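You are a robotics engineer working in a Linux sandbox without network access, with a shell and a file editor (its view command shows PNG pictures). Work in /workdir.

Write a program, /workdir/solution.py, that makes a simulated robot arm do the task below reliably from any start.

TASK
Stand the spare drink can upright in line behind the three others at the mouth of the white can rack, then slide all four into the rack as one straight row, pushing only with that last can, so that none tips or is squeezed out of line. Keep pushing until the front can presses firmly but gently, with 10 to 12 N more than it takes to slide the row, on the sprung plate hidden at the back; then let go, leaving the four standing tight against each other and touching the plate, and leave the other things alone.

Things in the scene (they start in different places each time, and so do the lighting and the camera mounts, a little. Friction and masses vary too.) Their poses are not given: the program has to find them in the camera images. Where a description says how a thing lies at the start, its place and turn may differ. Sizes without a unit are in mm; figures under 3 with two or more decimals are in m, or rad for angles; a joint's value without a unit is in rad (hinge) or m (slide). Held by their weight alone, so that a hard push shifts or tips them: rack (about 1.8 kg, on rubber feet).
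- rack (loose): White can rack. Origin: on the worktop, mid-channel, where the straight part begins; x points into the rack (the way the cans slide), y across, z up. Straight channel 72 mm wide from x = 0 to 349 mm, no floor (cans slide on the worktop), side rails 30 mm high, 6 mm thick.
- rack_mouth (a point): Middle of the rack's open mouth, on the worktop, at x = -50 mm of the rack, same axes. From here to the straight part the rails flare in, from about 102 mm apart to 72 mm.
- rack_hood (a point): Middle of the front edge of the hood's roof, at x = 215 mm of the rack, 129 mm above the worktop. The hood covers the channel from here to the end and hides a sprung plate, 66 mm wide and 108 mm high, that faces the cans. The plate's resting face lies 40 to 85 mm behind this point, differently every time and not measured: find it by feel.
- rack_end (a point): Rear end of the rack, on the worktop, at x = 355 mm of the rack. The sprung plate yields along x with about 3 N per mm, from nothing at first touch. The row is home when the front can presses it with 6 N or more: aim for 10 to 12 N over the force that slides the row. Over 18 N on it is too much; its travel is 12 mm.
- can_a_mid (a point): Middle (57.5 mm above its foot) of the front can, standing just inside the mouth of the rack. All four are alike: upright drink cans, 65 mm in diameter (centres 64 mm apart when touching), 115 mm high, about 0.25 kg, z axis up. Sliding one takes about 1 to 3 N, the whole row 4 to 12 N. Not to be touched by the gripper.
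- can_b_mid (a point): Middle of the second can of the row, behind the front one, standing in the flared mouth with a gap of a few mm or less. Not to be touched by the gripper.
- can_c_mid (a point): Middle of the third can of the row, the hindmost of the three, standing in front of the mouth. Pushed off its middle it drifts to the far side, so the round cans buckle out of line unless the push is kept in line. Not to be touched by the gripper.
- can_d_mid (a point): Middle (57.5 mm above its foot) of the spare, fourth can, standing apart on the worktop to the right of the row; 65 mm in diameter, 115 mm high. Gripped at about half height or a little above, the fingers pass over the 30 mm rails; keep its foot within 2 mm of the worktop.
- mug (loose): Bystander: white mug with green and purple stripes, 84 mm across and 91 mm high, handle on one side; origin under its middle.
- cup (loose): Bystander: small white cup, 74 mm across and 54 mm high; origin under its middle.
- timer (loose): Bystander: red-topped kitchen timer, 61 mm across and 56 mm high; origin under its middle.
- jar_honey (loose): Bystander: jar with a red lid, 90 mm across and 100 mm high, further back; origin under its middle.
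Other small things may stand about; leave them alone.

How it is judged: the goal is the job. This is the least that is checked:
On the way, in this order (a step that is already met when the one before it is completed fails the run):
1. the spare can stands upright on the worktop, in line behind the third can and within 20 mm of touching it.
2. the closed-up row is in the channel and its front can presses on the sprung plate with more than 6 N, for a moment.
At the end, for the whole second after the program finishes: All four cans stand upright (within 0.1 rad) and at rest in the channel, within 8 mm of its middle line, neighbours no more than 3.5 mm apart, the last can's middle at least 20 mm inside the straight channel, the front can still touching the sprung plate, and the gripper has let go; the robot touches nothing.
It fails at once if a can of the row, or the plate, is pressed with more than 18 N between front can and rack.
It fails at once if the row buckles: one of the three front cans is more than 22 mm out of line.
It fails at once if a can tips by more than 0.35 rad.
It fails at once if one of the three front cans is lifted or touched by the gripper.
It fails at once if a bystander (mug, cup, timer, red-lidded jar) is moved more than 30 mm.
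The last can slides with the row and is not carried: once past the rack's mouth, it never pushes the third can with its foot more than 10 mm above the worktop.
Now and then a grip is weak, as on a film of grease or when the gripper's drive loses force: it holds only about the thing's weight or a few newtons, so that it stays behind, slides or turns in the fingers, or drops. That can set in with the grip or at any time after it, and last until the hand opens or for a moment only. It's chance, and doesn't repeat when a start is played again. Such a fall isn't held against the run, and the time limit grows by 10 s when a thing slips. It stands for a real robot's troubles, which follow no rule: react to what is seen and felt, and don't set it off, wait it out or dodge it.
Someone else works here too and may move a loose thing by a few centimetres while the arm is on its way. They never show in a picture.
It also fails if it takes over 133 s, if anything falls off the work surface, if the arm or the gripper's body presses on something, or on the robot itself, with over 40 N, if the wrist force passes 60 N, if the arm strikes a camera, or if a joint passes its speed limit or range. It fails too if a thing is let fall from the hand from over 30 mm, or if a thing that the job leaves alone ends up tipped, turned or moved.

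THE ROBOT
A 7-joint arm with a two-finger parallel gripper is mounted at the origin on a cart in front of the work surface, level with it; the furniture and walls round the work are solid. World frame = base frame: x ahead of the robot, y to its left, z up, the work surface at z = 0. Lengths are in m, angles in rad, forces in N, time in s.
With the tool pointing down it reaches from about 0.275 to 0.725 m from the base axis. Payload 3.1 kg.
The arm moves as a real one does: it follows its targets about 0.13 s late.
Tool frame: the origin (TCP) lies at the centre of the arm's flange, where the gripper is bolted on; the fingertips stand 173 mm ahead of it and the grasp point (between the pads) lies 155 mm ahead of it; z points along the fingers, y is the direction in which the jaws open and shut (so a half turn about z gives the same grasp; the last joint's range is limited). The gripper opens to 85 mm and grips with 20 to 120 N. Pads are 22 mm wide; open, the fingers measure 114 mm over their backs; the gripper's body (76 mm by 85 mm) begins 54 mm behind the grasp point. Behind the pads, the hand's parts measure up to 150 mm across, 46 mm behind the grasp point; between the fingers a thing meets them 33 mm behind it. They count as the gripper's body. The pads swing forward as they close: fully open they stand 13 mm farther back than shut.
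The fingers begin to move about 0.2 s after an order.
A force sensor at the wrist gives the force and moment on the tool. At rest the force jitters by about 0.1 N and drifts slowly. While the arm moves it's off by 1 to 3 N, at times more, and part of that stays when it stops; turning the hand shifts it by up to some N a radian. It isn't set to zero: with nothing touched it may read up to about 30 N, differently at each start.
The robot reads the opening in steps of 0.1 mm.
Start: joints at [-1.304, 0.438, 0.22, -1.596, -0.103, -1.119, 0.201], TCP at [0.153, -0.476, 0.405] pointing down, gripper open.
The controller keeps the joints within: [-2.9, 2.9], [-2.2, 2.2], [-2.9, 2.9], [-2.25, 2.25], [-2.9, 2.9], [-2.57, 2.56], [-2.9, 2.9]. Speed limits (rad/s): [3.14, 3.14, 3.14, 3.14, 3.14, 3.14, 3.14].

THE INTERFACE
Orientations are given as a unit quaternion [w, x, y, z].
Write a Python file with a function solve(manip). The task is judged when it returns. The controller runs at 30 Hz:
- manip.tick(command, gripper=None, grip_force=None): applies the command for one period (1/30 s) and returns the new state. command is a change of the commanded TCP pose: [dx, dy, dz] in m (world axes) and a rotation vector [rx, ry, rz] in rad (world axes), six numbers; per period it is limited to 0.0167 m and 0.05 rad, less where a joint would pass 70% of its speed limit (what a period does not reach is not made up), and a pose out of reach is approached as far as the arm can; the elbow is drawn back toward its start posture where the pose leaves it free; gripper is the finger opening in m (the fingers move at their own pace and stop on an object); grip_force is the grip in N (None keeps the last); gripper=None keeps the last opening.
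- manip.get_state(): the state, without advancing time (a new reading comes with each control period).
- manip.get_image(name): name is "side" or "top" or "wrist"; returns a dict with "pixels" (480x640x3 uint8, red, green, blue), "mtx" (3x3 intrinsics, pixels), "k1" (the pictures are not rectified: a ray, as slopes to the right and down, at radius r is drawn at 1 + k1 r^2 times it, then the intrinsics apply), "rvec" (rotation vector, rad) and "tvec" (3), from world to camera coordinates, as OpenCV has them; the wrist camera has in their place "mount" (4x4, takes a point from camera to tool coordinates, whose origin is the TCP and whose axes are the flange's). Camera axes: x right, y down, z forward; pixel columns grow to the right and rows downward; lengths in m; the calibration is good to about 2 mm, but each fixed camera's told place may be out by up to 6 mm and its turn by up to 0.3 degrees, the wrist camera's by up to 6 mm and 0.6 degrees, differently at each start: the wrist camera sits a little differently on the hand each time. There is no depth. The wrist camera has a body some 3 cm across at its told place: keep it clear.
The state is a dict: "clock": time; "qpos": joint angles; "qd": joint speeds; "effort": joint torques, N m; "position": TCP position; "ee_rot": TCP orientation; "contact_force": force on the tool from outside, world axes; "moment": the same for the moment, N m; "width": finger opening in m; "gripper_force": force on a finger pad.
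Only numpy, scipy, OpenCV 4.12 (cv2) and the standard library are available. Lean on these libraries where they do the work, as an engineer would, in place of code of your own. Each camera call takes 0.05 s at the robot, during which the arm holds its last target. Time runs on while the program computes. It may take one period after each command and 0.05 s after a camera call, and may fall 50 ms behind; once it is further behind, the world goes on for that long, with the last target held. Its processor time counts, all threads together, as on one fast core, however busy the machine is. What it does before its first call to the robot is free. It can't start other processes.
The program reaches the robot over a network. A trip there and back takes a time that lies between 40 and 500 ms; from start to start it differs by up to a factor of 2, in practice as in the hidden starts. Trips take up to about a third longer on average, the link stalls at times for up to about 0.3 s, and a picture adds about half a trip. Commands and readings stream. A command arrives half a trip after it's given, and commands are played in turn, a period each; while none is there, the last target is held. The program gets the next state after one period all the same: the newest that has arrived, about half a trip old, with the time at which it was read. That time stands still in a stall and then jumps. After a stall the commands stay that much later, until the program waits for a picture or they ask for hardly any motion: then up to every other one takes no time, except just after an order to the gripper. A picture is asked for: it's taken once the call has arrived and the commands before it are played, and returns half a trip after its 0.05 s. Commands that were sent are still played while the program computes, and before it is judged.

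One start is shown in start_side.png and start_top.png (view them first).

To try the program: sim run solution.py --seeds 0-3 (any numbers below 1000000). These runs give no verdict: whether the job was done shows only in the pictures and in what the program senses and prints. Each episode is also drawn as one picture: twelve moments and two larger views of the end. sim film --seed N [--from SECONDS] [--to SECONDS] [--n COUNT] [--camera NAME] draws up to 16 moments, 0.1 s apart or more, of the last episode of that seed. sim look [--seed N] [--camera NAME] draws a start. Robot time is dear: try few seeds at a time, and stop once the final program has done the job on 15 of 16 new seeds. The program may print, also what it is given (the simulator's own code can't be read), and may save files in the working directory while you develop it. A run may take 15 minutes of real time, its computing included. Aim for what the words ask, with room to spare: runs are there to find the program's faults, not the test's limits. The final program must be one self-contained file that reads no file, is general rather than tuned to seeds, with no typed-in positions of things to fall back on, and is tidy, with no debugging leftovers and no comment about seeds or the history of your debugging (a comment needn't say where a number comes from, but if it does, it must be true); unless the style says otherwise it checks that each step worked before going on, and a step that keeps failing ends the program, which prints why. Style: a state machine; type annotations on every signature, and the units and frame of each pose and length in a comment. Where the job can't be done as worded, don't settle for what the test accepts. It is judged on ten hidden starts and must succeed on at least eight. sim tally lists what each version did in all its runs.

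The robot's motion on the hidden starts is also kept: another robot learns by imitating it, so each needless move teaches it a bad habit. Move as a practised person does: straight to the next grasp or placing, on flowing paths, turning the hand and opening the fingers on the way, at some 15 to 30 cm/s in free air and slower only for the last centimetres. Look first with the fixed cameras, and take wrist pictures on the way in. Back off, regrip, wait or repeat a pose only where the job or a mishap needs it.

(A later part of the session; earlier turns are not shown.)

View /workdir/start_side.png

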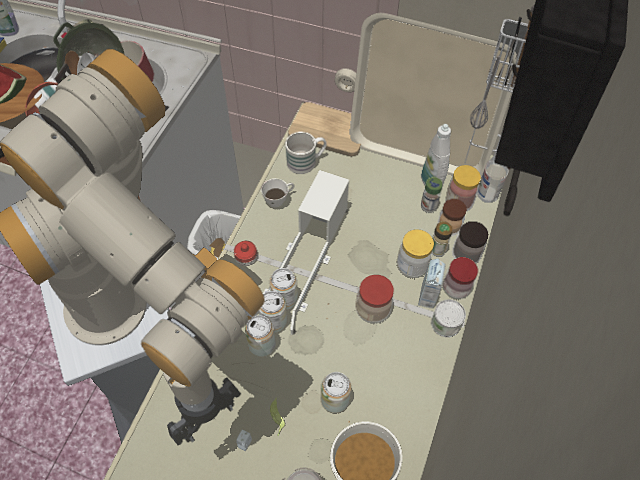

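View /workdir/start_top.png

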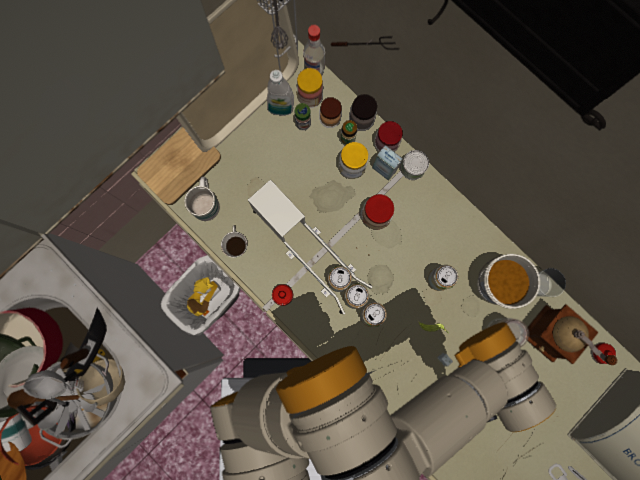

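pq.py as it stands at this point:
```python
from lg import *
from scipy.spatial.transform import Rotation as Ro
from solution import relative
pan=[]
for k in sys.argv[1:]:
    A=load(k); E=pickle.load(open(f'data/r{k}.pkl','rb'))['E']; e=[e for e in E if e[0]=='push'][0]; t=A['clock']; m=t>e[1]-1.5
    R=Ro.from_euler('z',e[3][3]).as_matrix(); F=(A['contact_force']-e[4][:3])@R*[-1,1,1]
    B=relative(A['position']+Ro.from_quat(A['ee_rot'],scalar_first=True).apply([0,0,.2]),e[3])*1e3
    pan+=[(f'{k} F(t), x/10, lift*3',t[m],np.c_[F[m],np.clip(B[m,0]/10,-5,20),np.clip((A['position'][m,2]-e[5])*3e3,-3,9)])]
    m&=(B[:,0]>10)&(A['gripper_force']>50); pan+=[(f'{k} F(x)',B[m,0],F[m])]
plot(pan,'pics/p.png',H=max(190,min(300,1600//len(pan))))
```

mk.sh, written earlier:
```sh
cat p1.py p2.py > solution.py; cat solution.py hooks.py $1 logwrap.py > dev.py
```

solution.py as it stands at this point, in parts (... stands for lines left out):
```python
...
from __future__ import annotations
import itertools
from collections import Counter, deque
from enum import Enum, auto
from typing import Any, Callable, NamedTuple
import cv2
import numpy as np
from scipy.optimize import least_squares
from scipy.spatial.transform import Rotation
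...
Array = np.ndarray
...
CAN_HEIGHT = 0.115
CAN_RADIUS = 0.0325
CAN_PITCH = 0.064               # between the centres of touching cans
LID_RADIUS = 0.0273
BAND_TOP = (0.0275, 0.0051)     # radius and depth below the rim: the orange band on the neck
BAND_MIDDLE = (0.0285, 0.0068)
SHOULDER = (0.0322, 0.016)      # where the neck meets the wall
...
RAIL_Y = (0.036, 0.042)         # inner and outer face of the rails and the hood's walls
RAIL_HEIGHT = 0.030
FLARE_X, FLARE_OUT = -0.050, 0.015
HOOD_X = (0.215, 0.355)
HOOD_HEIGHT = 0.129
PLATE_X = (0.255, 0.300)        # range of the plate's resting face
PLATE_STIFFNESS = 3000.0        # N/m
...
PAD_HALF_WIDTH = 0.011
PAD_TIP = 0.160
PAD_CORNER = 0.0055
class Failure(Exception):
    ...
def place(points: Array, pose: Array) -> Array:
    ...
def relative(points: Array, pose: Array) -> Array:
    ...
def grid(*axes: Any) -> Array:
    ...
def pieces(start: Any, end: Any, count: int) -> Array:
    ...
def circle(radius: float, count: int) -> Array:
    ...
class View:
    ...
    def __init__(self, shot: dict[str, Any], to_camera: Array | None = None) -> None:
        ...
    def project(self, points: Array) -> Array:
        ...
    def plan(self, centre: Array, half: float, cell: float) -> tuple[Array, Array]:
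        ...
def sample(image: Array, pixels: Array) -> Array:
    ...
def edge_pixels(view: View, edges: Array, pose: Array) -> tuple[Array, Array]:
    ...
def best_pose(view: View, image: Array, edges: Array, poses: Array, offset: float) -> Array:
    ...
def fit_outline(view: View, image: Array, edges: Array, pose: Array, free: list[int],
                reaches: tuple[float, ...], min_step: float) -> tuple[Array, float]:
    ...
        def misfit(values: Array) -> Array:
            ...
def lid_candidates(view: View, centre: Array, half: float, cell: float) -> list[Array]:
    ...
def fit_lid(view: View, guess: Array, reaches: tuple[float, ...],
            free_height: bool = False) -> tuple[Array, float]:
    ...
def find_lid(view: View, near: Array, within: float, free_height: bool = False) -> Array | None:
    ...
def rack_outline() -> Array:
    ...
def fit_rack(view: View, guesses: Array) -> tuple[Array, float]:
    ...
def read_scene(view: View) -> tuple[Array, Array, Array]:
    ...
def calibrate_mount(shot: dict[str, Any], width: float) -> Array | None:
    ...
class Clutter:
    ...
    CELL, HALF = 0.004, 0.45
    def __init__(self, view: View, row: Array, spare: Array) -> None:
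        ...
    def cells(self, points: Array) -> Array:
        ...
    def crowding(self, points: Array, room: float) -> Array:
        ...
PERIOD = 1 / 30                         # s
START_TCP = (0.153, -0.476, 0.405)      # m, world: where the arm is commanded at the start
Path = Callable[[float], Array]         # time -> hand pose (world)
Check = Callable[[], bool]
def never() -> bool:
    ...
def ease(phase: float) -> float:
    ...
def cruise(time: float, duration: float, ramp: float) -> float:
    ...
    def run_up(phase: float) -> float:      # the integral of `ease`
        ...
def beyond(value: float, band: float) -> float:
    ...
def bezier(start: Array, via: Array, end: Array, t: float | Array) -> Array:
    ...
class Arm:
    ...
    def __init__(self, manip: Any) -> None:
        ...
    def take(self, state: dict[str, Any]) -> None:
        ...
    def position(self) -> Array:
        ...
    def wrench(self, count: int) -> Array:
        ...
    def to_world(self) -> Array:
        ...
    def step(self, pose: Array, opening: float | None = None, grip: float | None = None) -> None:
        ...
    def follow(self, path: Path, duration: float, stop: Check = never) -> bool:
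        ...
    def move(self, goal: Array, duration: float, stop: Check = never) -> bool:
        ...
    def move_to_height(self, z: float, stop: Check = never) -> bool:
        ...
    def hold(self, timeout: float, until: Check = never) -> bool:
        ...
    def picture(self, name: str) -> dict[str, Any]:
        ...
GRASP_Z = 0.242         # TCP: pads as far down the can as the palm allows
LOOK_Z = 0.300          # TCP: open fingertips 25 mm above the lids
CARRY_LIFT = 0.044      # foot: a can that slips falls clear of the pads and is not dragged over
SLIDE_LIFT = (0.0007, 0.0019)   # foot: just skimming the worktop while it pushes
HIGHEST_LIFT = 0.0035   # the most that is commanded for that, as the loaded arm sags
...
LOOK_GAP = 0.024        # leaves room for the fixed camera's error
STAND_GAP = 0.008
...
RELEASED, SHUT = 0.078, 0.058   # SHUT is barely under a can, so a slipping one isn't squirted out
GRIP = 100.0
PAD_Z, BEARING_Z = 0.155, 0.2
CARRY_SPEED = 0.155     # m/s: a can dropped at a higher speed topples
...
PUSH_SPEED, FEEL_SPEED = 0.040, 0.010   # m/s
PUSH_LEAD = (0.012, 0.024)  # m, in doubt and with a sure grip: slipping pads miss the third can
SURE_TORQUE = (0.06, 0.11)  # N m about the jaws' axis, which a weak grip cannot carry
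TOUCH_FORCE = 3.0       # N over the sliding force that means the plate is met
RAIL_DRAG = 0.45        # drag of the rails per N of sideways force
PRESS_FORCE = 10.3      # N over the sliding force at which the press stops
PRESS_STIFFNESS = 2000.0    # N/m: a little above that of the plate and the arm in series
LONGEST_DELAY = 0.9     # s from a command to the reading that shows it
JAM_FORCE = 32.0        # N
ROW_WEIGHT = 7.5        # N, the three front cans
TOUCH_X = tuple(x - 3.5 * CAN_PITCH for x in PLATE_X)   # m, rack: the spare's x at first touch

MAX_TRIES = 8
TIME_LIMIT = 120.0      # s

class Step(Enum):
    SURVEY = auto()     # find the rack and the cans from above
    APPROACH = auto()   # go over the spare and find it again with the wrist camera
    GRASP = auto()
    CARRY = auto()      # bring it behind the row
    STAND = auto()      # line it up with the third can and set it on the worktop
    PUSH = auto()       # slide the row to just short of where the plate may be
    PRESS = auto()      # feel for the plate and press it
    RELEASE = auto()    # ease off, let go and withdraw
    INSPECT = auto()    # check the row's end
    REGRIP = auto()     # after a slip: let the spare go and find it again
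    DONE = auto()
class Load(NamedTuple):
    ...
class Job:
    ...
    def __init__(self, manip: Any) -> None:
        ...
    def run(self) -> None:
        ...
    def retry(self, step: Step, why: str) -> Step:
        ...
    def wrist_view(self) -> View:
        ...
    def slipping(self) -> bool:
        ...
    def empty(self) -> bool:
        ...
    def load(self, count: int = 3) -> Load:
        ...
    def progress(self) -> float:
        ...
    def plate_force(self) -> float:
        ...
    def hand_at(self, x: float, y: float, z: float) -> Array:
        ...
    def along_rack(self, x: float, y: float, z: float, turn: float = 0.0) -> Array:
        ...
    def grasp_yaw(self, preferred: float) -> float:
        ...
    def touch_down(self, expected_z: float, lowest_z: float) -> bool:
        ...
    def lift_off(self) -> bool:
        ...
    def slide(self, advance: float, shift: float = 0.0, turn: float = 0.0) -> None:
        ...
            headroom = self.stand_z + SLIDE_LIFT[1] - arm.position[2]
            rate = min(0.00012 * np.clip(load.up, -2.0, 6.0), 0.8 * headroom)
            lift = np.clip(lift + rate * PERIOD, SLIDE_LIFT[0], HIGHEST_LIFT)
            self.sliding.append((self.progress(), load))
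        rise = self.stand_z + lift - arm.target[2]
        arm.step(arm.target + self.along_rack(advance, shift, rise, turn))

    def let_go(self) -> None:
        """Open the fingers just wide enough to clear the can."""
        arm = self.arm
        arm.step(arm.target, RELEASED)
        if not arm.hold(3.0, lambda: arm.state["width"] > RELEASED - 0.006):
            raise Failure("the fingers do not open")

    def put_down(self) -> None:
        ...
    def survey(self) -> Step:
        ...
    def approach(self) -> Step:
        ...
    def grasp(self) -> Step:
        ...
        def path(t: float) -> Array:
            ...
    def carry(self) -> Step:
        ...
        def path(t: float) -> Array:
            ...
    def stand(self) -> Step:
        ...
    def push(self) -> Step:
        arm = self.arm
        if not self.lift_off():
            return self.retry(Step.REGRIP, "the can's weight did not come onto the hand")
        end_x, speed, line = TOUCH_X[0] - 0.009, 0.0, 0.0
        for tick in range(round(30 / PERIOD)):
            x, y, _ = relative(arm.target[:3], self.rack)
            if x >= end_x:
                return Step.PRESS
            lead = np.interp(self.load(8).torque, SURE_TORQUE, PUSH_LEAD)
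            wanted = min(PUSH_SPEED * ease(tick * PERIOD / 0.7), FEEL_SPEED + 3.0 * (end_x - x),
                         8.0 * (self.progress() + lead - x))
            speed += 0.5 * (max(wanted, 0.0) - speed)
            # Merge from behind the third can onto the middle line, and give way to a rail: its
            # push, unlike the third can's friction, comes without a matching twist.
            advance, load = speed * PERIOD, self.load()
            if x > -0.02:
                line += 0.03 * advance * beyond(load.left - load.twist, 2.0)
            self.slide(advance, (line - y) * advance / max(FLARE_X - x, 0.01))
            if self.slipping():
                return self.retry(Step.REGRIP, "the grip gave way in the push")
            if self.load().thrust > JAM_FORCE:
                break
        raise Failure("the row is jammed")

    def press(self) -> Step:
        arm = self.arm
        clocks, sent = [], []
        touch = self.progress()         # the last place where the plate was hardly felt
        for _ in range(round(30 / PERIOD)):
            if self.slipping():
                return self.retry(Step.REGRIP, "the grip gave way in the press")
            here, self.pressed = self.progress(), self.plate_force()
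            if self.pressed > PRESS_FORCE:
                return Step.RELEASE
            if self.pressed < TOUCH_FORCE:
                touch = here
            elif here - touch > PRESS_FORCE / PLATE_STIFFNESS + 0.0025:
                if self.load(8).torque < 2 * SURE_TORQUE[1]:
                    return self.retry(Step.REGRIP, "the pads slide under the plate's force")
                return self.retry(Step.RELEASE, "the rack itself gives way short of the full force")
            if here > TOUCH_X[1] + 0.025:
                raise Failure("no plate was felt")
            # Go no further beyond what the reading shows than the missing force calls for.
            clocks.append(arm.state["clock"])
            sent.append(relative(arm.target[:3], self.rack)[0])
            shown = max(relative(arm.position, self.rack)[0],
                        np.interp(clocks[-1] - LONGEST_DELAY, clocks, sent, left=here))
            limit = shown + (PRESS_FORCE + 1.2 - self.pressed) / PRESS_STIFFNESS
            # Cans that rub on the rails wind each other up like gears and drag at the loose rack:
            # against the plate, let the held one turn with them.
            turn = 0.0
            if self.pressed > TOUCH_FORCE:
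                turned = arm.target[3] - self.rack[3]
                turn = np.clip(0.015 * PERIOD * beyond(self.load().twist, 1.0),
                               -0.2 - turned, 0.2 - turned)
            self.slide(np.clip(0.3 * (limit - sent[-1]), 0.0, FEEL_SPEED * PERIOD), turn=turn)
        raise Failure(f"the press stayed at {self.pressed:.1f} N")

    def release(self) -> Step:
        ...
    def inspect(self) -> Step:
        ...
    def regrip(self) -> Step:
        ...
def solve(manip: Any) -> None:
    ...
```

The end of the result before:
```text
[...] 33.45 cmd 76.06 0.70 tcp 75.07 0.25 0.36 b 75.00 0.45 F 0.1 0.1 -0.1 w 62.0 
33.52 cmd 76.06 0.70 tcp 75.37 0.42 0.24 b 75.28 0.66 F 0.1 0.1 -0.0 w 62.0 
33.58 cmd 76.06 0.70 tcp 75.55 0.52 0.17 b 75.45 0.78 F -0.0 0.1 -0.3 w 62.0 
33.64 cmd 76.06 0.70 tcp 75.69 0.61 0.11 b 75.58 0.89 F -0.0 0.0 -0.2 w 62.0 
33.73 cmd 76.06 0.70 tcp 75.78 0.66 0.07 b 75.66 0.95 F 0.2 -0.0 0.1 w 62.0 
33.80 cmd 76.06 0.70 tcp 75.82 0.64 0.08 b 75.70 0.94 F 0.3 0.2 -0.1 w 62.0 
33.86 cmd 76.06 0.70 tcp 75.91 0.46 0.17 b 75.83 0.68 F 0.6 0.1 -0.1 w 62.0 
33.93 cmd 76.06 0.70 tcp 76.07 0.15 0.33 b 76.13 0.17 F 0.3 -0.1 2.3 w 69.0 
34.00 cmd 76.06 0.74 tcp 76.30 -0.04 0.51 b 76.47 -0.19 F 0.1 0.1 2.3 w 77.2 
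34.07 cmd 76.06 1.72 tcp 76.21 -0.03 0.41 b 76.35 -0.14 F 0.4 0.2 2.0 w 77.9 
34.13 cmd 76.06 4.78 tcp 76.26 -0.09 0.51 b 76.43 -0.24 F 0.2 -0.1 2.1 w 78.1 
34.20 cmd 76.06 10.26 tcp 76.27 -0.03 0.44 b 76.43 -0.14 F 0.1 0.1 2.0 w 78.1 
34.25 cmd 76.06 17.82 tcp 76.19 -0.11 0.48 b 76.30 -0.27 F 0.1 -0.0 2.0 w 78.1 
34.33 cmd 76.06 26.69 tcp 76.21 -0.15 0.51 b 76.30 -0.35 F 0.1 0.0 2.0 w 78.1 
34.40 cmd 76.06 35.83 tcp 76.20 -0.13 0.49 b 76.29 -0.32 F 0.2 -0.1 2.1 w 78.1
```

```bash
cd /workdir && md5sum solution.py; sim run solution.py --seeds 26-33 2>&1 | cut -c1-220 | tail -70
```

```text
9233e6199ee0d43bc70c6ea1117d3a72  solution.py
seed 26: ran (34.75 s, 0.57 s of it while the program computed)
  peaks (forces smoothed over 0.04 s; joint_speed as a share of its limit): {'wrist_N': 19.91, 'joint_speed': 0.32}
  printed:
    Done: plate pressed with 10.4 N over the 5.2 N that slide the row; last gap -0.3 mm.
seed 27: ran (36.45 s, 0.47 s of it while the program computed)
  peaks (forces smoothed over 0.04 s; joint_speed as a share of its limit): {'wrist_N': 19.22, 'joint_speed': 0.26}; upsets: ['can_d was moved 32 mm at 2.3 s']
  printed:
    Done: plate pressed with 10.3 N over the 5.3 N that slide the row; last gap 0.8 mm.
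seed 28: ran (38.93 s, 0.47 s of it while the program computed)
  peaks (forces smoothed over 0.04 s; joint_speed as a share of its limit): {'wrist_N': 36.9, 'joint_speed': 0.27}
  printed:
    Stopped: no plate was felt.
seed 29: ran (31.13 s, 0.47 s of it while the program computed)
  peaks (forces smoothed over 0.04 s; joint_speed as a share of its limit): {'wrist_N': 20.2, 'joint_speed': 0.24}
  printed:
    Done: plate pressed with 10.4 N over the 4.6 N that slide the row; last gap 0.4 mm.
seed 30: ran (29.22 s, 0.53 s of it while the program computed)
  peaks (forces smoothed over 0.04 s; joint_speed as a share of its limit): {'wrist_N': 38.15, 'joint_speed': 0.27}
  printed:
    Done: plate pressed with 11.1 N over the 5.7 N that slide the row; last gap 0.6 mm.
seed 31: ran (30.57 s, 0.39 s of it while the program computed)
  peaks (forces smoothed over 0.04 s; joint_speed as a share of its limit): {'wrist_N': 18.73, 'joint_speed': 0.31}; upsets: ['can_d was moved 18 mm at 2.2 s']
  printed:
    Done: plate pressed with 10.5 N over the 5.1 N that slide the row; last gap -0.4 mm.
seed 32: ran (29.28 s, 0.58 s of it while the program computed)
  peaks (forces smoothed over 0.04 s; joint_speed as a share of its limit): {'wrist_N': 16.27, 'joint_speed': 0.22}
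  printed:
    Done: plate pressed with 10.3 N over the 3.6 N that slide the row; last gap -0.6 mm.
seed 33: ran (39.48 s, 0.42 s of it while the program computed)
  peaks (forces smoothed over 0.04 s; joint_speed as a share of its limit): {'wrist_N': 20.89, 'joint_speed': 0.26}; upsets: ['can_d was moved 18 mm at 2.5 s']
  printed:
    5.8 s: the grip gave way in the carry; going on with REGRIP
    8.5 s: the grip gave way in the carry; going on with REGRIP
    11.1 s: the grip gave way in the carry; going on with REGRIP
    Done: plate pressed with 10.3 N over the 5.5 N that slide the row; last gap -0.6 mm.
seed 26 drawn, picture: /workdir/pics/film_63_26.png
seed 27 drawn, picture: /workdir/pics/film_63_27.png
seed 28 drawn, picture: /workdir/pics/film_63_28.png
seed 29 drawn, picture: /workdir/pics/film_63_29.png
seed 30 drawn, picture: /workdir/pics/film_63_30.png
seed 31 drawn, picture: /workdir/pics/film_63_31.png
seed 32 drawn, picture: /workdir/pics/film_63_32.png
seed 33 drawn, picture: /workdir/pics/film_63_33.png
8 run
```

View /workdir/pics/film_63_28.png

```bash
cd /workdir && sim run dev.py --seeds 28,30 2>&1 | cut -c1-200; python3 chk.py 41 42; python3 pq.py 41 42
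```

View /workdir/pics/p.png

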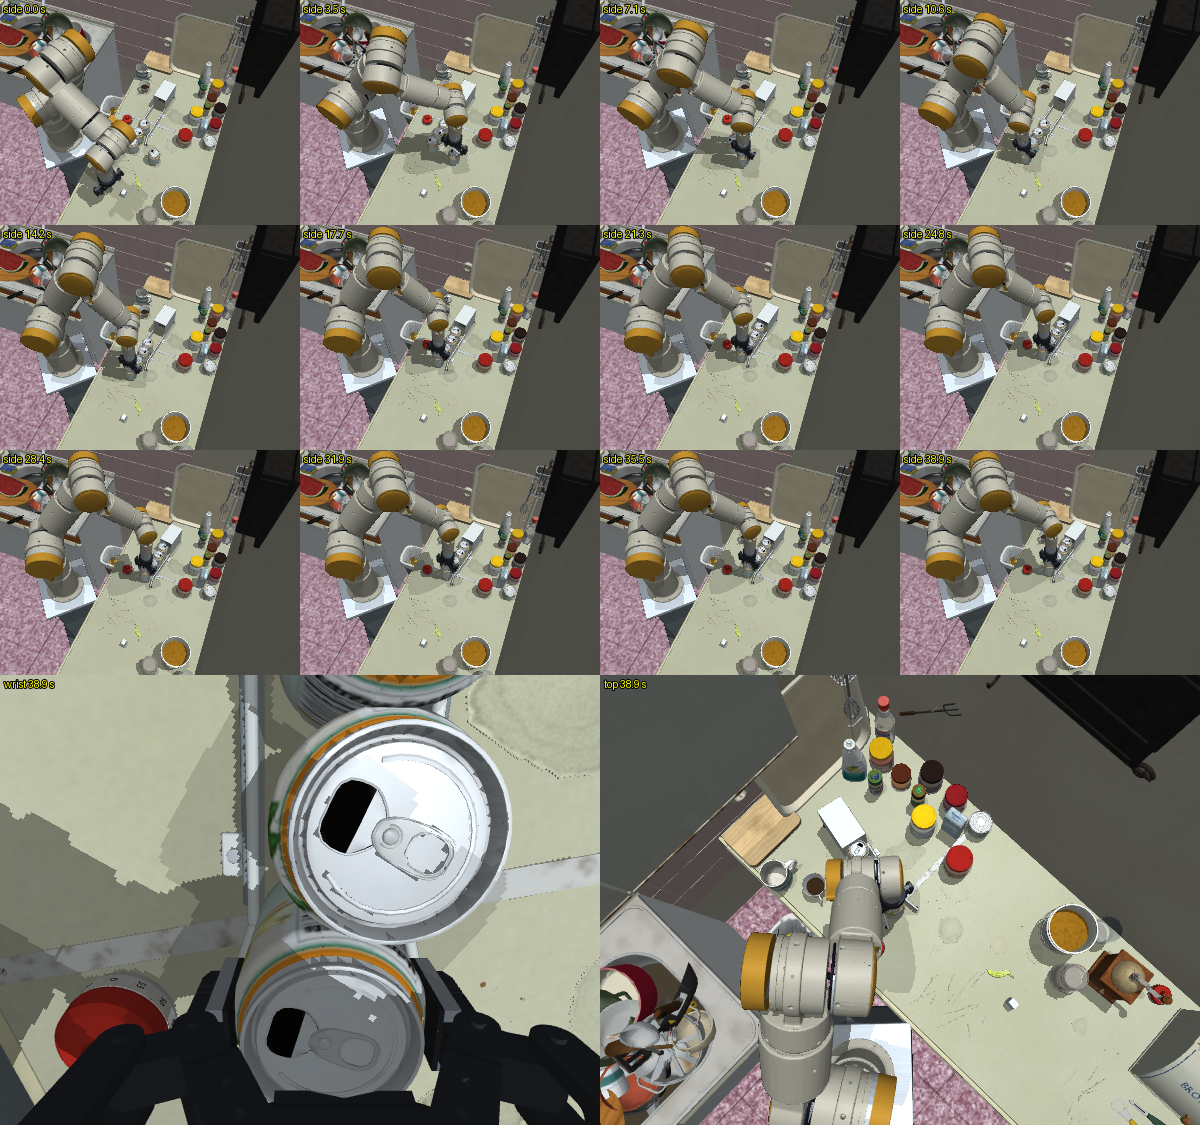

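```text
seed 28: ran (44.08 s, 0.33 s of it while the program computed)
  peaks (forces smoothed over 0.04 s; joint_speed as a share of its limit): {'wrist_N': 40.63, 'joint_speed': 0.27}
  printed:
      0.0 survey rack [ 425.2 -172.1    0.    36.6] c [-104.5   -2.7] d [-105.6 -142.5] r 0.550
      0.4 approach off [ 0.4 -6. ] yaw 0.00 cal True err [-0.1 -0.1  0. ]
      3.6 grasp w 62.6 z 242.92
      7.5 stand off [-1.  -6.5] z 242.99
     10.6 push max 28.8 at -3 sup 14.4 med [16.3  8.5  1.4]
    35.8 s: the rack itself gives way short of the full force; going on with RELEASE
     18.9 press x [102.6   1.6 244.6] row 8.9 load [21.6 -0.8  7.1  8.5  1.5] turn 0.06
    Done: plate pressed with 3.9 N over the 8.9 N that slide the row; last gap 0.5 mm.
    log 42
seed 30: ran (42.83 s, 0.33 s of it while the program computed)
  peaks (forces smoothed over 0.04 s; joint_speed as a share of its limit): {'wrist_N': 37.83, 'joint_speed': 0.27}
  printed:
      0.0 survey rack [ 440.2 -219.3    0.    46.8] c [-101.9   -0.6] d [ -53.1 -196.9] r 0.674
      0.4 approach off [4.6 3.9] yaw 0.00 cal True err [-0.2 -0.   0.1]
      3.9 grasp w 62.6 z 243.03
      8.4 stand off [4.4 1.9] z 243.11
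     11.3 push max 28.7 at 0 sup 14.9 med [17.3 10.8  1.5]
     20.0 press x [ 76.4   3.  244.2] row 6.2 load [16.6 -0.8 -0.7  2.6  1.2] turn 0.20
    Done: plate pressed with 10.6 N over the 6.2 N that slide the row; last gap 0.2 mm.
    log 41
seed 28 drawn, picture: /workdir/pics/film_65_28.png
seed 30 drawn, picture: /workdir/pics/film_65_30.png
2 run
41 hood end shift [23.8 -4.5] yaw mrad -16 share 0.42 | flare y [-4.3] 0.29 [69.8  0.6] [133.8  -4.1] None 
42 hood end shift [-2.7 -1. ] yaw mrad 5 share 0.25 | flare y [0.] 0.0 [102.    4.1] [165.5  -6.9] None
```

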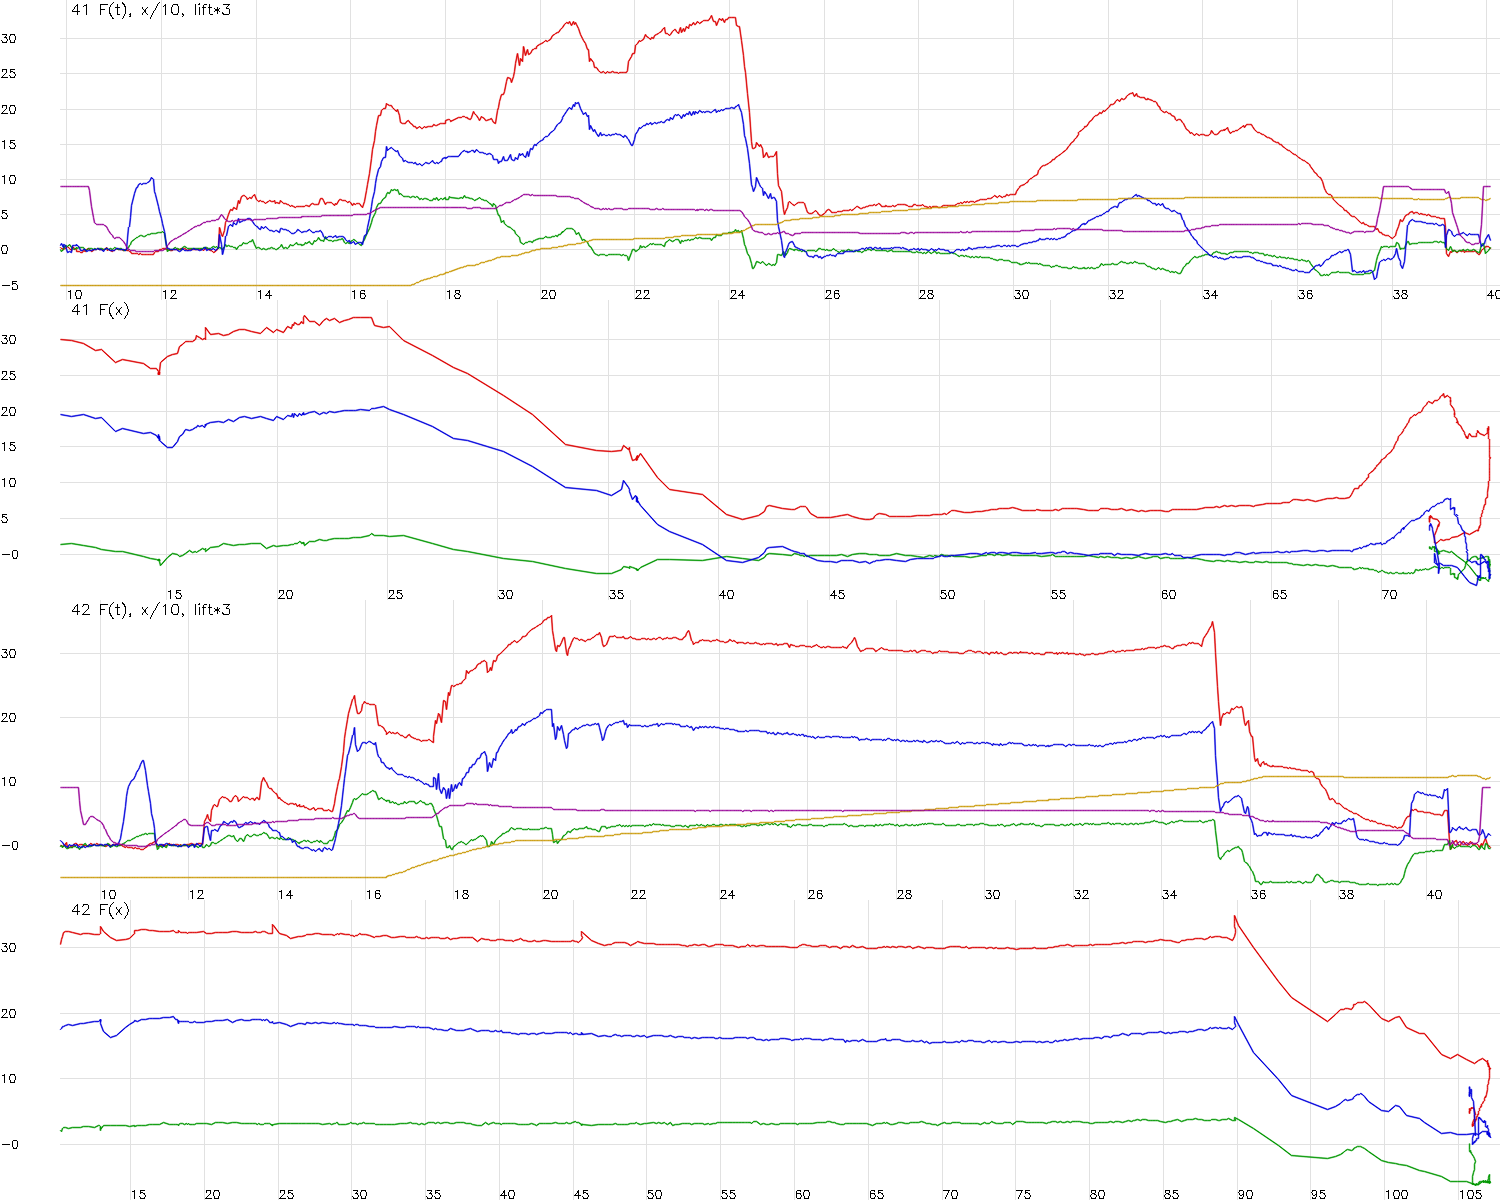

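```bash
cd /workdir && cat > ht.py <<'E'
import pickle,sys,numpy as np
import solution as S
from scipy.spatial.transform import Rotation as R
for k in sys.argv[1:]:
    d=pickle.load(open(f'data/r{k}.pkl','rb')); e=[e for e in d['E'] if e[0]=='push'][-1]; e2=[e for e in d['E'] if e[0]=='press']; end=e2[-1][2] if e2 else 999; rack,tare,sz=e[3],e[4],e[5]
    print('log',k); T=[t[2] for t in d['T'] if e[1]<t[2]['clock']<end]
    for i in range(0,len(T)-6,18):
        s=T[i+3]; w=np.mean([np.r_[t['contact_force'],t['moment']] for t in T[i:i+6]],0)-tare
        F,M=S.place(w.reshape(2,3),rack*[0,0,0,-1]); Rm=R.from_quat(np.roll(s['ee_rot'],-1)); b=S.relative(s['position']+Rm.apply([0,0,.243]),rack); z=S.place(Rm.apply([0,0,1]),rack*[0,0,0,-1])
        h=.243-(M[1]+.032*F[2])/max(-F[0],.5)
        print(f"{s['clock']:.1f} x {b[0]*1e3:.0f} y {b[1]*1e3:.1f} lift {(b[2]+.243-sz)*1e3:.1f} T {-F[0]:.1f} Fy {F[1]:.1f} tw {M[2]/.032:.1f} Fz {F[2]:.1f} h {h*1e3:.0f} hy {(.243-M[0]/F[1])*1e3 if abs(F[1])>2 else 0:.0f} lean {z[0]*1e3:.0f}")
E
python3 ht.py 41 33
```

```text
log 41
11.5 x -174 y -0.2 lift -0.1 T -0.5 Fy 1.5 tw -0.3 Fz 7.6 h -59 hy 0 lean -1
12.1 x -174 y -0.3 lift 0.0 T 0.1 Fy 1.7 tw -0.1 Fz 2.8 h -22 hy 0 lean 0
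12.7 x -174 y -0.8 lift 1.0 T 0.0 Fy 0.2 tw 0.0 Fz -0.0 h 227 hy 0 lean 0
13.3 x -164 y -0.8 lift 1.7 T 1.7 Fy 0.3 tw 0.2 Fz 0.5 h 3 hy 0 lean -1
13.9 x -155 y 0.1 lift 1.4 T 7.5 Fy 1.1 tw 1.1 Fz 4.3 h 22 hy 0 lean -2
14.4 x -135 y -0.4 lift 1.5 T 6.8 Fy 0.2 tw 0.2 Fz 2.7 h 24 hy 0 lean -2
15.0 x -114 y 0.4 lift 1.6 T 6.2 Fy 0.9 tw 0.9 Fz 2.6 h 17 hy 0 lean -2
15.7 x -94 y 0.7 lift 1.6 T 6.5 Fy 1.3 tw 1.0 Fz 1.8 h 27 hy 0 lean -2
16.3 x -74 y 0.9 lift 1.7 T 6.8 Fy 1.2 tw 0.8 Fz 1.4 h 31 hy 0 lean -2
16.9 x -60 y 5.0 lift 2.0 T 20.4 Fy 8.3 tw 2.4 Fz 14.4 h 20 hy 31 lean -9
17.4 x -46 y 4.6 lift 2.0 T 17.4 Fy 7.4 tw 2.0 Fz 12.2 h 18 hy 38 lean -9
18.1 x -32 y 4.7 lift 2.0 T 18.3 Fy 7.3 tw 2.0 Fz 13.1 h 21 hy 36 lean -9
18.7 x -22 y 4.9 lift 2.0 T 19.0 Fy 7.2 tw 1.8 Fz 14.0 h 21 hy 39 lean -10
19.2 x -10 y 4.5 lift 2.2 T 22.7 Fy 3.9 tw 4.4 Fz 12.8 h 18 hy 80 lean -11
19.9 x -2 y 4.5 lift 2.6 T 28.3 Fy 1.2 tw 8.8 Fz 14.4 h 11 hy 0 lean -14
20.5 x 4 y 5.1 lift 2.6 T 31.4 Fy 2.3 tw 8.7 Fz 18.4 h 11 hy 206 lean -16
21.1 x 12 y 3.9 lift 2.1 T 27.8 Fy 0.6 tw 8.9 Fz 18.2 h 6 hy 0 lean -14
21.7 x 14 y 3.5 lift 2.0 T 25.2 Fy -0.7 tw 8.3 Fz 16.4 h 6 hy 0 lean -13
22.3 x 16 y 4.0 lift 2.0 T 30.1 Fy 0.5 tw 10.7 Fz 17.8 h 11 hy 0 lean -15
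22.9 x 18 y 4.4 lift 1.9 T 31.0 Fy 1.4 tw 10.8 Fz 19.0 h 12 hy 0 lean -16
23.4 x 20 y 4.6 lift 1.9 T 32.5 Fy 1.6 tw 12.5 Fz 19.6 h 12 hy 0 lean -17
24.0 x 23 y 4.9 lift 1.9 T 33.0 Fy 2.5 tw 12.1 Fz 20.2 h 12 hy 214 lean -18
24.7 x 36 y 4.1 lift 0.8 T 14.5 Fy -1.8 tw 5.0 Fz 9.0 h -8 hy 0 lean -9
25.2 x 42 y 3.8 lift 0.8 T 6.1 Fy -0.3 tw 2.1 Fz 0.3 h -29 hy 0 lean -5
25.9 x 46 y 3.7 lift 0.8 T 5.3 Fy -0.0 tw 1.6 Fz -0.9 h -24 hy 0 lean -4
26.5 x 50 y 3.6 lift 0.8 T 5.6 Fy -0.1 tw 1.8 Fz -0.4 h -30 hy 0 lean -4
27.1 x 53 y 3.6 lift 0.8 T 6.4 Fy -0.0 tw 2.1 Fz 0.2 h -24 hy 0 lean -5
27.7 x 56 y 3.6 lift 0.8 T 6.4 Fy -0.3 tw 2.1 Fz 0.3 h -23 hy 0 lean -5
28.3 x 59 y 3.5 lift 0.8 T 6.1 Fy -0.4 tw 2.1 Fz 0.0 h -28 hy 0 lean -5
28.9 x 62 y 3.5 lift 0.8 T 6.5 Fy -0.8 tw 2.5 Fz -0.0 h -23 hy 0 lean -5
29.5 x 65 y 3.5 lift 0.9 T 7.2 Fy -1.1 tw 3.0 Fz 0.4 h -22 hy 0 lean -4
30.1 x 68 y 3.5 lift 0.9 T 8.3 Fy -1.9 tw 3.8 Fz 0.6 h -15 hy 0 lean -4
30.7 x 69 y 3.5 lift 1.0 T 11.9 Fy -2.2 tw 4.2 Fz 1.5 h -1 hy -57 lean -7
31.3 x 70 y 3.6 lift 1.0 T 15.3 Fy -2.6 tw 4.2 Fz 2.6 h 6 hy -56 lean -8
31.9 x 71 y 3.9 lift 1.0 T 19.4 Fy -2.3 tw 4.2 Fz 4.9 h 12 hy -97 lean -11
32.5 x 72 y 4.2 lift 0.9 T 22.0 Fy -1.9 tw 3.6 Fz 7.3 h 16 hy 0 lean -12
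33.1 x 73 y 4.4 lift 0.9 T 20.6 Fy -2.7 tw 1.9 Fz 6.5 h 16 hy -94 lean -12
33.7 x 73 y 4.6 lift 0.9 T 17.3 Fy -2.1 tw 1.0 Fz 3.4 h 15 hy -118 lean -12
log 33
11.2 x -178 y 2.3 lift -0.0 T -1.0 Fy 1.2 tw -0.8 Fz 8.5 h 95 hy 0 lean -0
11.8 x -178 y 1.9 lift 0.1 T 0.1 Fy 0.9 tw -0.3 Fz 2.2 h 101 hy 0 lean 0
12.3 x -178 y 1.6 lift 1.1 T 0.1 Fy -0.3 tw -0.0 Fz 0.0 h 227 hy 0 lean 0
13.0 x -168 y 1.2 lift 1.6 T 1.9 Fy -0.2 tw 0.0 Fz 1.1 h 2 hy 0 lean -1
13.5 x -158 y 1.3 lift 1.6 T 6.3 Fy -0.4 tw -0.0 Fz 2.1 h 36 hy 0 lean -1
14.2 x -137 y 1.2 lift 1.5 T 7.6 Fy -0.2 tw 0.4 Fz 4.0 h 30 hy 0 lean -2
14.7 x -116 y 1.4 lift 1.5 T 6.8 Fy -0.1 tw 0.4 Fz 2.9 h 31 hy 0 lean -2
15.3 x -98 y 1.8 lift 1.6 T 6.4 Fy -0.3 tw 0.2 Fz 2.2 h 35 hy 0 lean -2
15.9 x -81 y 2.0 lift 1.4 T 11.3 Fy -3.4 tw -2.5 Fz 4.9 h 24 hy 20 lean -3
16.6 x -63 y 0.3 lift 1.5 T 9.6 Fy -3.5 tw -2.7 Fz 4.1 h 15 hy 34 lean -2
17.2 x -47 y 0.3 lift 1.5 T 9.0 Fy -2.7 tw -2.4 Fz 4.1 h 17 hy 24 lean -2
17.7 x -31 y 0.8 lift 1.5 T 7.9 Fy -2.1 tw -1.6 Fz 3.0 h 18 hy 26 lean -2
18.4 x -13 y 1.4 lift 1.6 T 6.8 Fy -1.9 tw -1.3 Fz 1.2 h 22 hy 0 lean -2
18.9 x 4 y 1.5 lift 1.6 T 6.9 Fy -2.4 tw -1.9 Fz 0.7 h 22 hy 10 lean -1
19.6 x 18 y 1.6 lift 1.6 T 7.1 Fy -2.8 tw -2.2 Fz 0.9 h 19 hy 14 lean -1
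20.2 x 20 y 1.6 lift 1.6 T 7.6 Fy -2.8 tw -2.3 Fz 1.2 h 24 hy 13 lean -1
20.8 x 24 y 1.7 lift 1.7 T 6.9 Fy -2.6 tw -1.9 Fz 0.8 h 16 hy 16 lean -1
21.4 x 27 y 1.7 lift 1.7 T 6.4 Fy -2.6 tw -1.9 Fz 0.2 h 21 hy 21 lean -1
21.9 x 30 y 1.7 lift 1.7 T 7.0 Fy -2.6 tw -2.1 Fz 0.7 h 20 hy 17 lean -1
22.6 x 34 y 1.7 lift 1.7 T 6.9 Fy -2.7 tw -2.2 Fz 0.6 h 20 hy 13 lean -1
23.1 x 37 y 1.7 lift 1.7 T 6.9 Fy -2.7 tw -2.3 Fz 0.3 h 21 hy 3 lean -1
23.8 x 40 y 1.7 lift 1.7 T 6.8 Fy -3.0 tw -2.3 Fz 0.1 h 21 hy 19 lean -1
24.4 x 44 y 1.7 lift 1.7 T 6.9 Fy -3.0 tw -2.4 Fz 0.1 h 23 hy 14 lean -1
25.0 x 45 y 1.8 lift 1.8 T 10.8 Fy -3.5 tw -2.3 Fz 0.7 h 26 hy 18 lean -3
25.6 x 46 y 2.0 lift 1.9 T 14.3 Fy -3.8 tw -2.3 Fz 1.4 h 30 hy 18 lean -4
26.1 x 47 y 2.4 lift 1.8 T 17.7 Fy -3.3 tw -1.7 Fz 2.8 h 33 hy 15 lean -6
26.7 x 48 y 2.7 lift 1.8 T 18.3 Fy -2.5 tw -0.9 Fz 3.4 h 32 hy 15 lean -6
27.4 x 48 y 2.9 lift 1.8 T 17.7 Fy -2.4 tw -0.8 Fz 3.0 h 34 hy 14 lean -6
27.9 x 48 y 2.9 lift 1.8 T 17.6 Fy -2.3 tw -0.7 Fz 3.1 h 32 hy 17 lean -6
28.6 x 48 y 3.1 lift 1.8 T 17.4 Fy -2.3 tw -0.8 Fz 2.7 h 34 hy 5 lean -7
29.1 x 49 y 3.3 lift 1.8 T 17.3 Fy -1.9 tw -0.2 Fz 1.8 h 34 hy 0 lean -7
29.7 x 49 y 3.2 lift 1.8 T 18.1 Fy -1.8 tw -0.1 Fz 2.4 h 33 hy 0 lean -7
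```

```bash
cd /workdir && cp p2.py p2_v1.py && python3 - <<'E'
s=open('p2.py').read()
i=s.index("            lead = np.interp(self.load(8).torque"); j=s.index("""            if self.slipping():
                return self.retry(Step.REGRIP, "the grip gave way in the push")""")
s=s[:i]+'''            load = self.load()
            # A can that wedges on a rail drags the loose rack along: creep, and roll it free by
            # turning the held can.  Short of the flare, all sideways force is the third can's.
            binding = beyond(load.left if x < FLARE_X / 2 else load.twist, BIND_FORCE)
            turn = self.allowed_turn(np.clip(0.3 * binding, -0.35, 0.35))
            lead = np.interp(self.load(8).torque, SURE_TORQUE, PUSH_LEAD)
            wanted = min(PUSH_SPEED * ease(tick * PERIOD / 0.7), FEEL_SPEED + 3.0 * (end_x - x),
                         8.0 * (self.progress() + lead - x),
                         np.interp(abs(x - THROAT_X), (0.012, 0.022), (THROAT_SPEED, PUSH_SPEED)),
                         np.interp(abs(binding), (0.0, 0.7), (PUSH_SPEED, 0.002)))
            speed += 0.5 * (max(wanted, 0.0) - speed)
            # Merge from behind the third can onto the middle line, and give way to a rail: its
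            # push, unlike the third can's friction, comes without a matching twist.
            advance = speed * PERIOD
            if x > -0.02:
                line += 0.03 * advance * beyond(load.left - load.twist, 2.0)
            self.slide(advance, (line - y) * advance / max(FLARE_X - x, 0.01), turn)
'''+s[j:]
a=s[s.index("                turned = arm.target[3] - self.rack[3]\n"):s.index("            self.slide(np.clip(0.3 * (limit")]
s=s.replace(a,"                turn = self.allowed_turn(0.015 * beyond(self.load().twist, 1.0))\n")
s=s.replace('''    def let_go(self)''','''    def allowed_turn(self, rate: float) -> float:
        """One period's turn of the hand at `rate` (rad/s), short of fouling the third can."""
        turned = self.arm.target[3] - self.rack[3]
        return float(np.clip(rate * PERIOD, -MOST_TURN - turned, MOST_TURN - turned))

    def let_go(self)''')
s=s.replace('''JAM_FORCE = 32.0''','''THROAT_X = -0.074       # m, rack: the spare's x while the third can leaves the flare
THROAT_SPEED = 0.018    # m/s
BIND_FORCE = 2.6        # N sideways: more means that a can wedges on a rail
MOST_TURN = 0.6         # rad
JAM_FORCE = 32.0''')
open('p2.py','w').write(s)
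h=open('ht.py').read().replace('lean {z[0]*1e3:.0f}','yaw {np.arctan2(*S.place(Rm.apply([1,0,0]),rack*[0,0,0,-1])[1::-1]):.2f}').replace(' h {h*1e3:.0f} hy {(.243-M[0]/F[1])*1e3 if abs(F[1])>2 else 0:.0f}','').replace('len(T)-6,18','len(T)-6,12')
open('ht.py','w').write(h)
E
sh mk.sh; sim run dev.py --seeds 28,30 2>&1 | grep -v -e survey -e approach -e grasp| cut -c1-200; python3 chk.py 43 44; python3 ht.py 43 44
```

```text
seed 28: ran (35.05 s, 0.39 s of it while the program computed)
  peaks (forces smoothed over 0.04 s; joint_speed as a share of its limit): {'wrist_N': 28.24, 'joint_speed': 0.27}
  printed:
      7.6 stand off [-1.  -6.5] z 243.01
     10.6 push max 22.5 at -68 sup 17.6 med [6.7 1.9 0.7]
     19.3 press x [ 52.2  -0.2 245. ] row 5.4 load [21.5  0.7  7.7  0.9  0.8] turn 0.31
    Done: plate pressed with 10.4 N over the 5.4 N that slide the row; last gap 0.7 mm.
    log 43
seed 30: ran (45.29 s, 0.38 s of it while the program computed)
  peaks (forces smoothed over 0.04 s; joint_speed as a share of its limit): {'wrist_N': 19.26, 'joint_speed': 0.27}
  printed:
    6.7 s: the grip gave way in the carry; going on with REGRIP
      6.7 regrip 
     16.3 stand off [4.5 2.1] z 242.35
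     19.4 push max 10.4 at 4 sup 7.5 med [9.1 6.  0.4]
     27.7 press x [ 52.2   0.3 244.3] row 4.9 load [18.6  0.1  5.  -0.5  0.6] turn 0.01
    Done: plate pressed with 10.3 N over the 4.9 N that slide the row; last gap -0.4 mm.
    log 44
seed 28 drawn, picture: /workdir/pics/film_67_28.png
seed 30 drawn, picture: /workdir/pics/film_67_30.png
2 run
43 hood end shift [1.3 0. ] yaw mrad 5 share 0.49 | flare y [-2.3] 0.46 [47.5 -0.1] None None 
44 hood end shift [-0.4  0.2] yaw mrad 1 share 0.43 | flare y [1.7] 0.92 [48.7  0.7] [112.3  -1.3] None 
log 43
10.8 x -177 y -2.7 lift -0.1 T -0.4 Fy 1.0 tw -0.2 Fz 9.1 yaw -0.03
11.2 x -177 y -2.7 lift -0.0 T -0.1 Fy 2.3 tw 0.0 Fz 9.9 yaw -0.03
11.6 x -176 y -3.8 lift 0.7 T 0.0 Fy -0.1 tw 0.1 Fz 0.1 yaw -0.03
11.9 x -176 y -3.1 lift 1.3 T 0.0 Fy -0.0 tw 0.2 Fz -0.1 yaw -0.03
12.4 x -169 y -2.5 lift 1.0 T 1.0 Fy -0.2 tw 0.1 Fz 0.6 yaw -0.03
12.8 x -164 y -1.6 lift 1.1 T 6.7 Fy 0.6 tw 1.2 Fz 2.7 yaw -0.03
13.2 x -153 y -0.9 lift 1.1 T 7.3 Fy 1.0 tw 1.8 Fz 3.3 yaw -0.03
13.6 x -139 y -0.3 lift 1.1 T 7.4 Fy 1.6 tw 2.3 Fz 3.6 yaw -0.03
14.0 x -124 y 0.1 lift 1.2 T 8.4 Fy 1.2 tw 2.0 Fz 2.6 yaw -0.03
14.4 x -111 y 0.2 lift 1.3 T 6.5 Fy 0.9 tw 1.4 Fz 0.9 yaw -0.04
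14.8 x -96 y 0.4 lift 1.4 T 5.7 Fy 0.6 tw 1.1 Fz -0.6 yaw -0.04
15.2 x -87 y 0.7 lift 1.4 T 5.4 Fy 0.5 tw 1.1 Fz -0.5 yaw -0.04
15.6 x -80 y 0.9 lift 1.4 T 5.3 Fy 0.7 tw 1.1 Fz -0.4 yaw -0.04
15.9 x -75 y 2.5 lift 1.3 T 10.2 Fy 2.5 tw 3.0 Fz 3.7 yaw -0.04
16.4 x -72 y 4.3 lift 1.6 T 20.2 Fy 5.3 tw -1.2 Fz 13.7 yaw -0.05
16.8 x -63 y 4.7 lift 0.8 T 19.8 Fy 6.3 tw 0.2 Fz 14.3 yaw 0.02
17.2 x -59 y 3.0 lift 0.1 T 11.8 Fy -1.3 tw -0.9 Fz 9.3 yaw 0.16
17.5 x -57 y 3.0 lift 0.1 T 10.1 Fy -1.1 tw 0.5 Fz 7.3 yaw 0.25
18.0 x -38 y 0.4 lift 2.3 T 4.0 Fy 0.0 tw 1.5 Fz -2.5 yaw 0.26
18.4 x -27 y -0.0 lift 2.5 T 4.2 Fy 0.3 tw 1.5 Fz -2.6 yaw 0.27
18.8 x -10 y 0.1 lift 2.4 T 4.2 Fy 0.2 tw 1.5 Fz -2.1 yaw 0.27
19.2 x 4 y 0.0 lift 2.3 T 4.5 Fy 0.1 tw 1.4 Fz -1.5 yaw 0.26
19.6 x 19 y 0.5 lift 2.0 T 4.9 Fy 0.2 tw 1.3 Fz -1.1 yaw 0.26
20.0 x 22 y 0.2 lift 2.0 T 5.3 Fy 0.3 tw 1.4 Fz -0.6 yaw 0.26
20.3 x 25 y 0.2 lift 1.9 T 5.2 Fy 0.2 tw 1.4 Fz -0.5 yaw 0.26
20.8 x 29 y 0.2 lift 1.9 T 5.3 Fy 0.3 tw 1.4 Fz -0.4 yaw 0.26
21.2 x 32 y 0.1 lift 1.9 T 5.4 Fy 0.3 tw 1.4 Fz -0.1 yaw 0.26
21.6 x 36 y 0.1 lift 1.9 T 5.7 Fy 0.3 tw 1.4 Fz 0.2 yaw 0.26
22.0 x 39 y 0.2 lift 1.8 T 5.9 Fy 0.4 tw 1.6 Fz 0.4 yaw 0.26
22.3 x 42 y 0.2 lift 1.8 T 5.9 Fy 0.4 tw 1.4 Fz 0.6 yaw 0.26
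22.8 x 46 y 0.2 lift 1.8 T 6.0 Fy 0.3 tw 1.4 Fz 0.6 yaw 0.26
23.2 x 47 y 0.4 lift 1.9 T 9.6 Fy 0.6 tw 1.4 Fz 3.0 yaw 0.26
23.5 x 48 y 0.7 lift 1.9 T 14.3 Fy 1.0 tw 1.3 Fz 5.5 yaw 0.26
23.9 x 48 y 0.7 lift 1.9 T 14.5 Fy 1.0 tw 1.4 Fz 5.6 yaw 0.26
24.4 x 49 y 0.8 lift 1.9 T 17.1 Fy 0.8 tw 1.1 Fz 6.2 yaw 0.26
24.8 x 49 y 0.8 lift 1.9 T 19.5 Fy 0.8 tw 1.3 Fz 7.6 yaw 0.26
25.2 x 49 y 0.8 lift 1.9 T 20.0 Fy 0.8 tw 1.3 Fz 7.8 yaw 0.27
25.6 x 50 y 0.8 lift 1.9 T 20.0 Fy 0.9 tw 1.2 Fz 7.4 yaw 0.27
26.0 x 49 y 0.8 lift 1.9 T 20.7 Fy 1.2 tw 1.0 Fz 8.7 yaw 0.27
log 44
19.5 x -174 y 1.0 lift -0.0 T -0.3 Fy 3.0 tw 2.1 Fz 7.4 yaw -0.03
19.9 x -174 y 1.0 lift -0.0 T -1.1 Fy 4.8 tw 2.3 Fz 14.1 yaw -0.03
20.3 x -174 y 1.0 lift -0.0 T 0.1 Fy 4.6 tw 2.0 Fz 8.0 yaw -0.03
20.7 x -174 y -1.1 lift 0.5 T 0.0 Fy 0.2 tw 0.2 Fz 0.1 yaw -0.03
21.1 x -174 y -0.3 lift 0.6 T -0.0 Fy 0.1 tw 0.1 Fz 0.0 yaw -0.02
21.5 x -167 y -0.2 lift 0.8 T 0.4 Fy 0.2 tw 0.7 Fz 0.1 yaw -0.02
21.9 x -161 y -0.3 lift 1.5 T 3.5 Fy 0.3 tw 0.4 Fz -0.2 yaw -0.02
22.3 x -149 y -0.0 lift 1.5 T 4.3 Fy -0.3 tw -1.0 Fz -1.1 yaw -0.02
22.7 x -135 y 0.2 lift 1.7 T 4.5 Fy -0.1 tw -0.1 Fz -1.4 yaw -0.02
23.1 x -119 y -1.1 lift 2.4 T 3.3 Fy 0.1 tw 0.4 Fz -2.2 yaw -0.02
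23.5 x -107 y -1.0 lift 2.3 T 7.8 Fy 0.5 tw 1.5 Fz 4.0 yaw -0.02
23.9 x -92 y -1.2 lift 2.2 T 8.2 Fy 0.5 tw 1.2 Fz 5.1 yaw -0.02
24.3 x -83 y -1.1 lift 2.1 T 9.1 Fy 0.6 tw 1.2 Fz 5.7 yaw -0.02
24.7 x -77 y -1.0 lift 2.1 T 9.4 Fy 0.4 tw 0.9 Fz 6.5 yaw -0.03
25.1 x -69 y -0.9 lift 2.0 T 9.3 Fy 0.4 tw 0.9 Fz 6.2 yaw -0.03
25.5 x -63 y -0.7 lift 2.0 T 9.6 Fy 0.5 tw 0.9 Fz 6.7 yaw -0.03
25.9 x -51 y -0.4 lift 1.9 T 9.3 Fy 0.5 tw 1.1 Fz 6.1 yaw -0.03
26.3 x -39 y -0.1 lift 1.9 T 9.5 Fy 0.2 tw 1.0 Fz 6.3 yaw -0.03
26.7 x -26 y -0.1 lift 1.9 T 9.3 Fy 0.4 tw 0.7 Fz 6.9 yaw -0.03
27.1 x -14 y -0.1 lift 1.9 T 9.9 Fy 0.7 tw -0.1 Fz 6.9 yaw -0.03
27.5 x -1 y -0.1 lift 1.9 T 10.0 Fy 0.3 tw -0.9 Fz 7.5 yaw -0.03
27.9 x 10 y -0.1 lift 1.9 T 10.2 Fy 0.3 tw -0.8 Fz 7.5 yaw -0.03
28.3 x 18 y -0.1 lift 1.8 T 9.3 Fy 0.2 tw -1.2 Fz 6.9 yaw -0.03
28.7 x 19 y -0.0 lift 1.8 T 10.2 Fy 0.1 tw -1.0 Fz 7.2 yaw -0.03
29.1 x 22 y -0.1 lift 1.7 T 6.8 Fy 0.0 tw -0.9 Fz 3.1 yaw -0.03
29.5 x 24 y 0.0 lift 1.7 T 8.4 Fy 0.2 tw -1.0 Fz 5.1 yaw -0.03
29.9 x 26 y 0.1 lift 1.7 T 8.2 Fy 0.1 tw -0.8 Fz 4.7 yaw -0.03
30.3 x 28 y 0.1 lift 1.7 T 7.8 Fy 0.1 tw -0.9 Fz 4.2 yaw -0.03
30.7 x 31 y 0.2 lift 1.7 T 7.6 Fy 0.0 tw -1.0 Fz 3.9 yaw -0.03
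31.1 x 33 y 0.2 lift 1.7 T 7.1 Fy 0.0 tw -1.1 Fz 3.4 yaw -0.03
31.5 x 36 y 0.3 lift 1.7 T 6.9 Fy 0.1 tw -1.1 Fz 3.1 yaw -0.03
31.9 x 38 y 0.3 lift 1.8 T 6.7 Fy 0.1 tw -0.9 Fz 2.6 yaw -0.03
32.3 x 40 y 0.3 lift 1.8 T 6.5 Fy 0.1 tw -0.8 Fz 2.4 yaw -0.03
32.7 x 43 y 0.4 lift 1.8 T 6.3 Fy 0.1 tw -0.7 Fz 2.2 yaw -0.03
33.1 x 45 y 0.4 lift 1.8 T 6.0 Fy 0.0 tw -0.9 Fz 1.8 yaw -0.03
33.5 x 48 y 0.4 lift 1.8 T 6.2 Fy -0.0 tw -0.9 Fz 1.6 yaw -0.03
33.9 x 48 y 0.6 lift 1.8 T 9.1 Fy -0.0 tw -1.1 Fz 2.3 yaw -0.03
34.3 x 49 y 0.8 lift 1.9 T 11.6 Fy 0.1 tw -1.2 Fz 2.7 yaw -0.03
34.7 x 49 y 0.9 lift 1.9 T 13.3 Fy 0.0 tw -0.9 Fz 3.1 yaw -0.03
35.1 x 50 y 1.0 lift 1.9 T 14.9 Fy 0.1 tw -0.7 Fz 3.5 yaw -0.03
35.5 x 50 y 1.0 lift 1.9 T 16.1 Fy 0.1 tw -0.6 Fz 3.9 yaw -0.03
35.9 x 50 y 1.1 lift 1.9 T 16.8 Fy 0.1 tw -0.7 Fz 4.2 yaw -0.03
36.3 x 50 y 1.1 lift 1.9 T 17.6 Fy 0.1 tw -0.7 Fz 4.5 yaw -0.04
36.7 x 50 y 1.1 lift 2.0 T 18.2 Fy 0.1 tw -0.6 Fz 4.8 yaw -0.04
```

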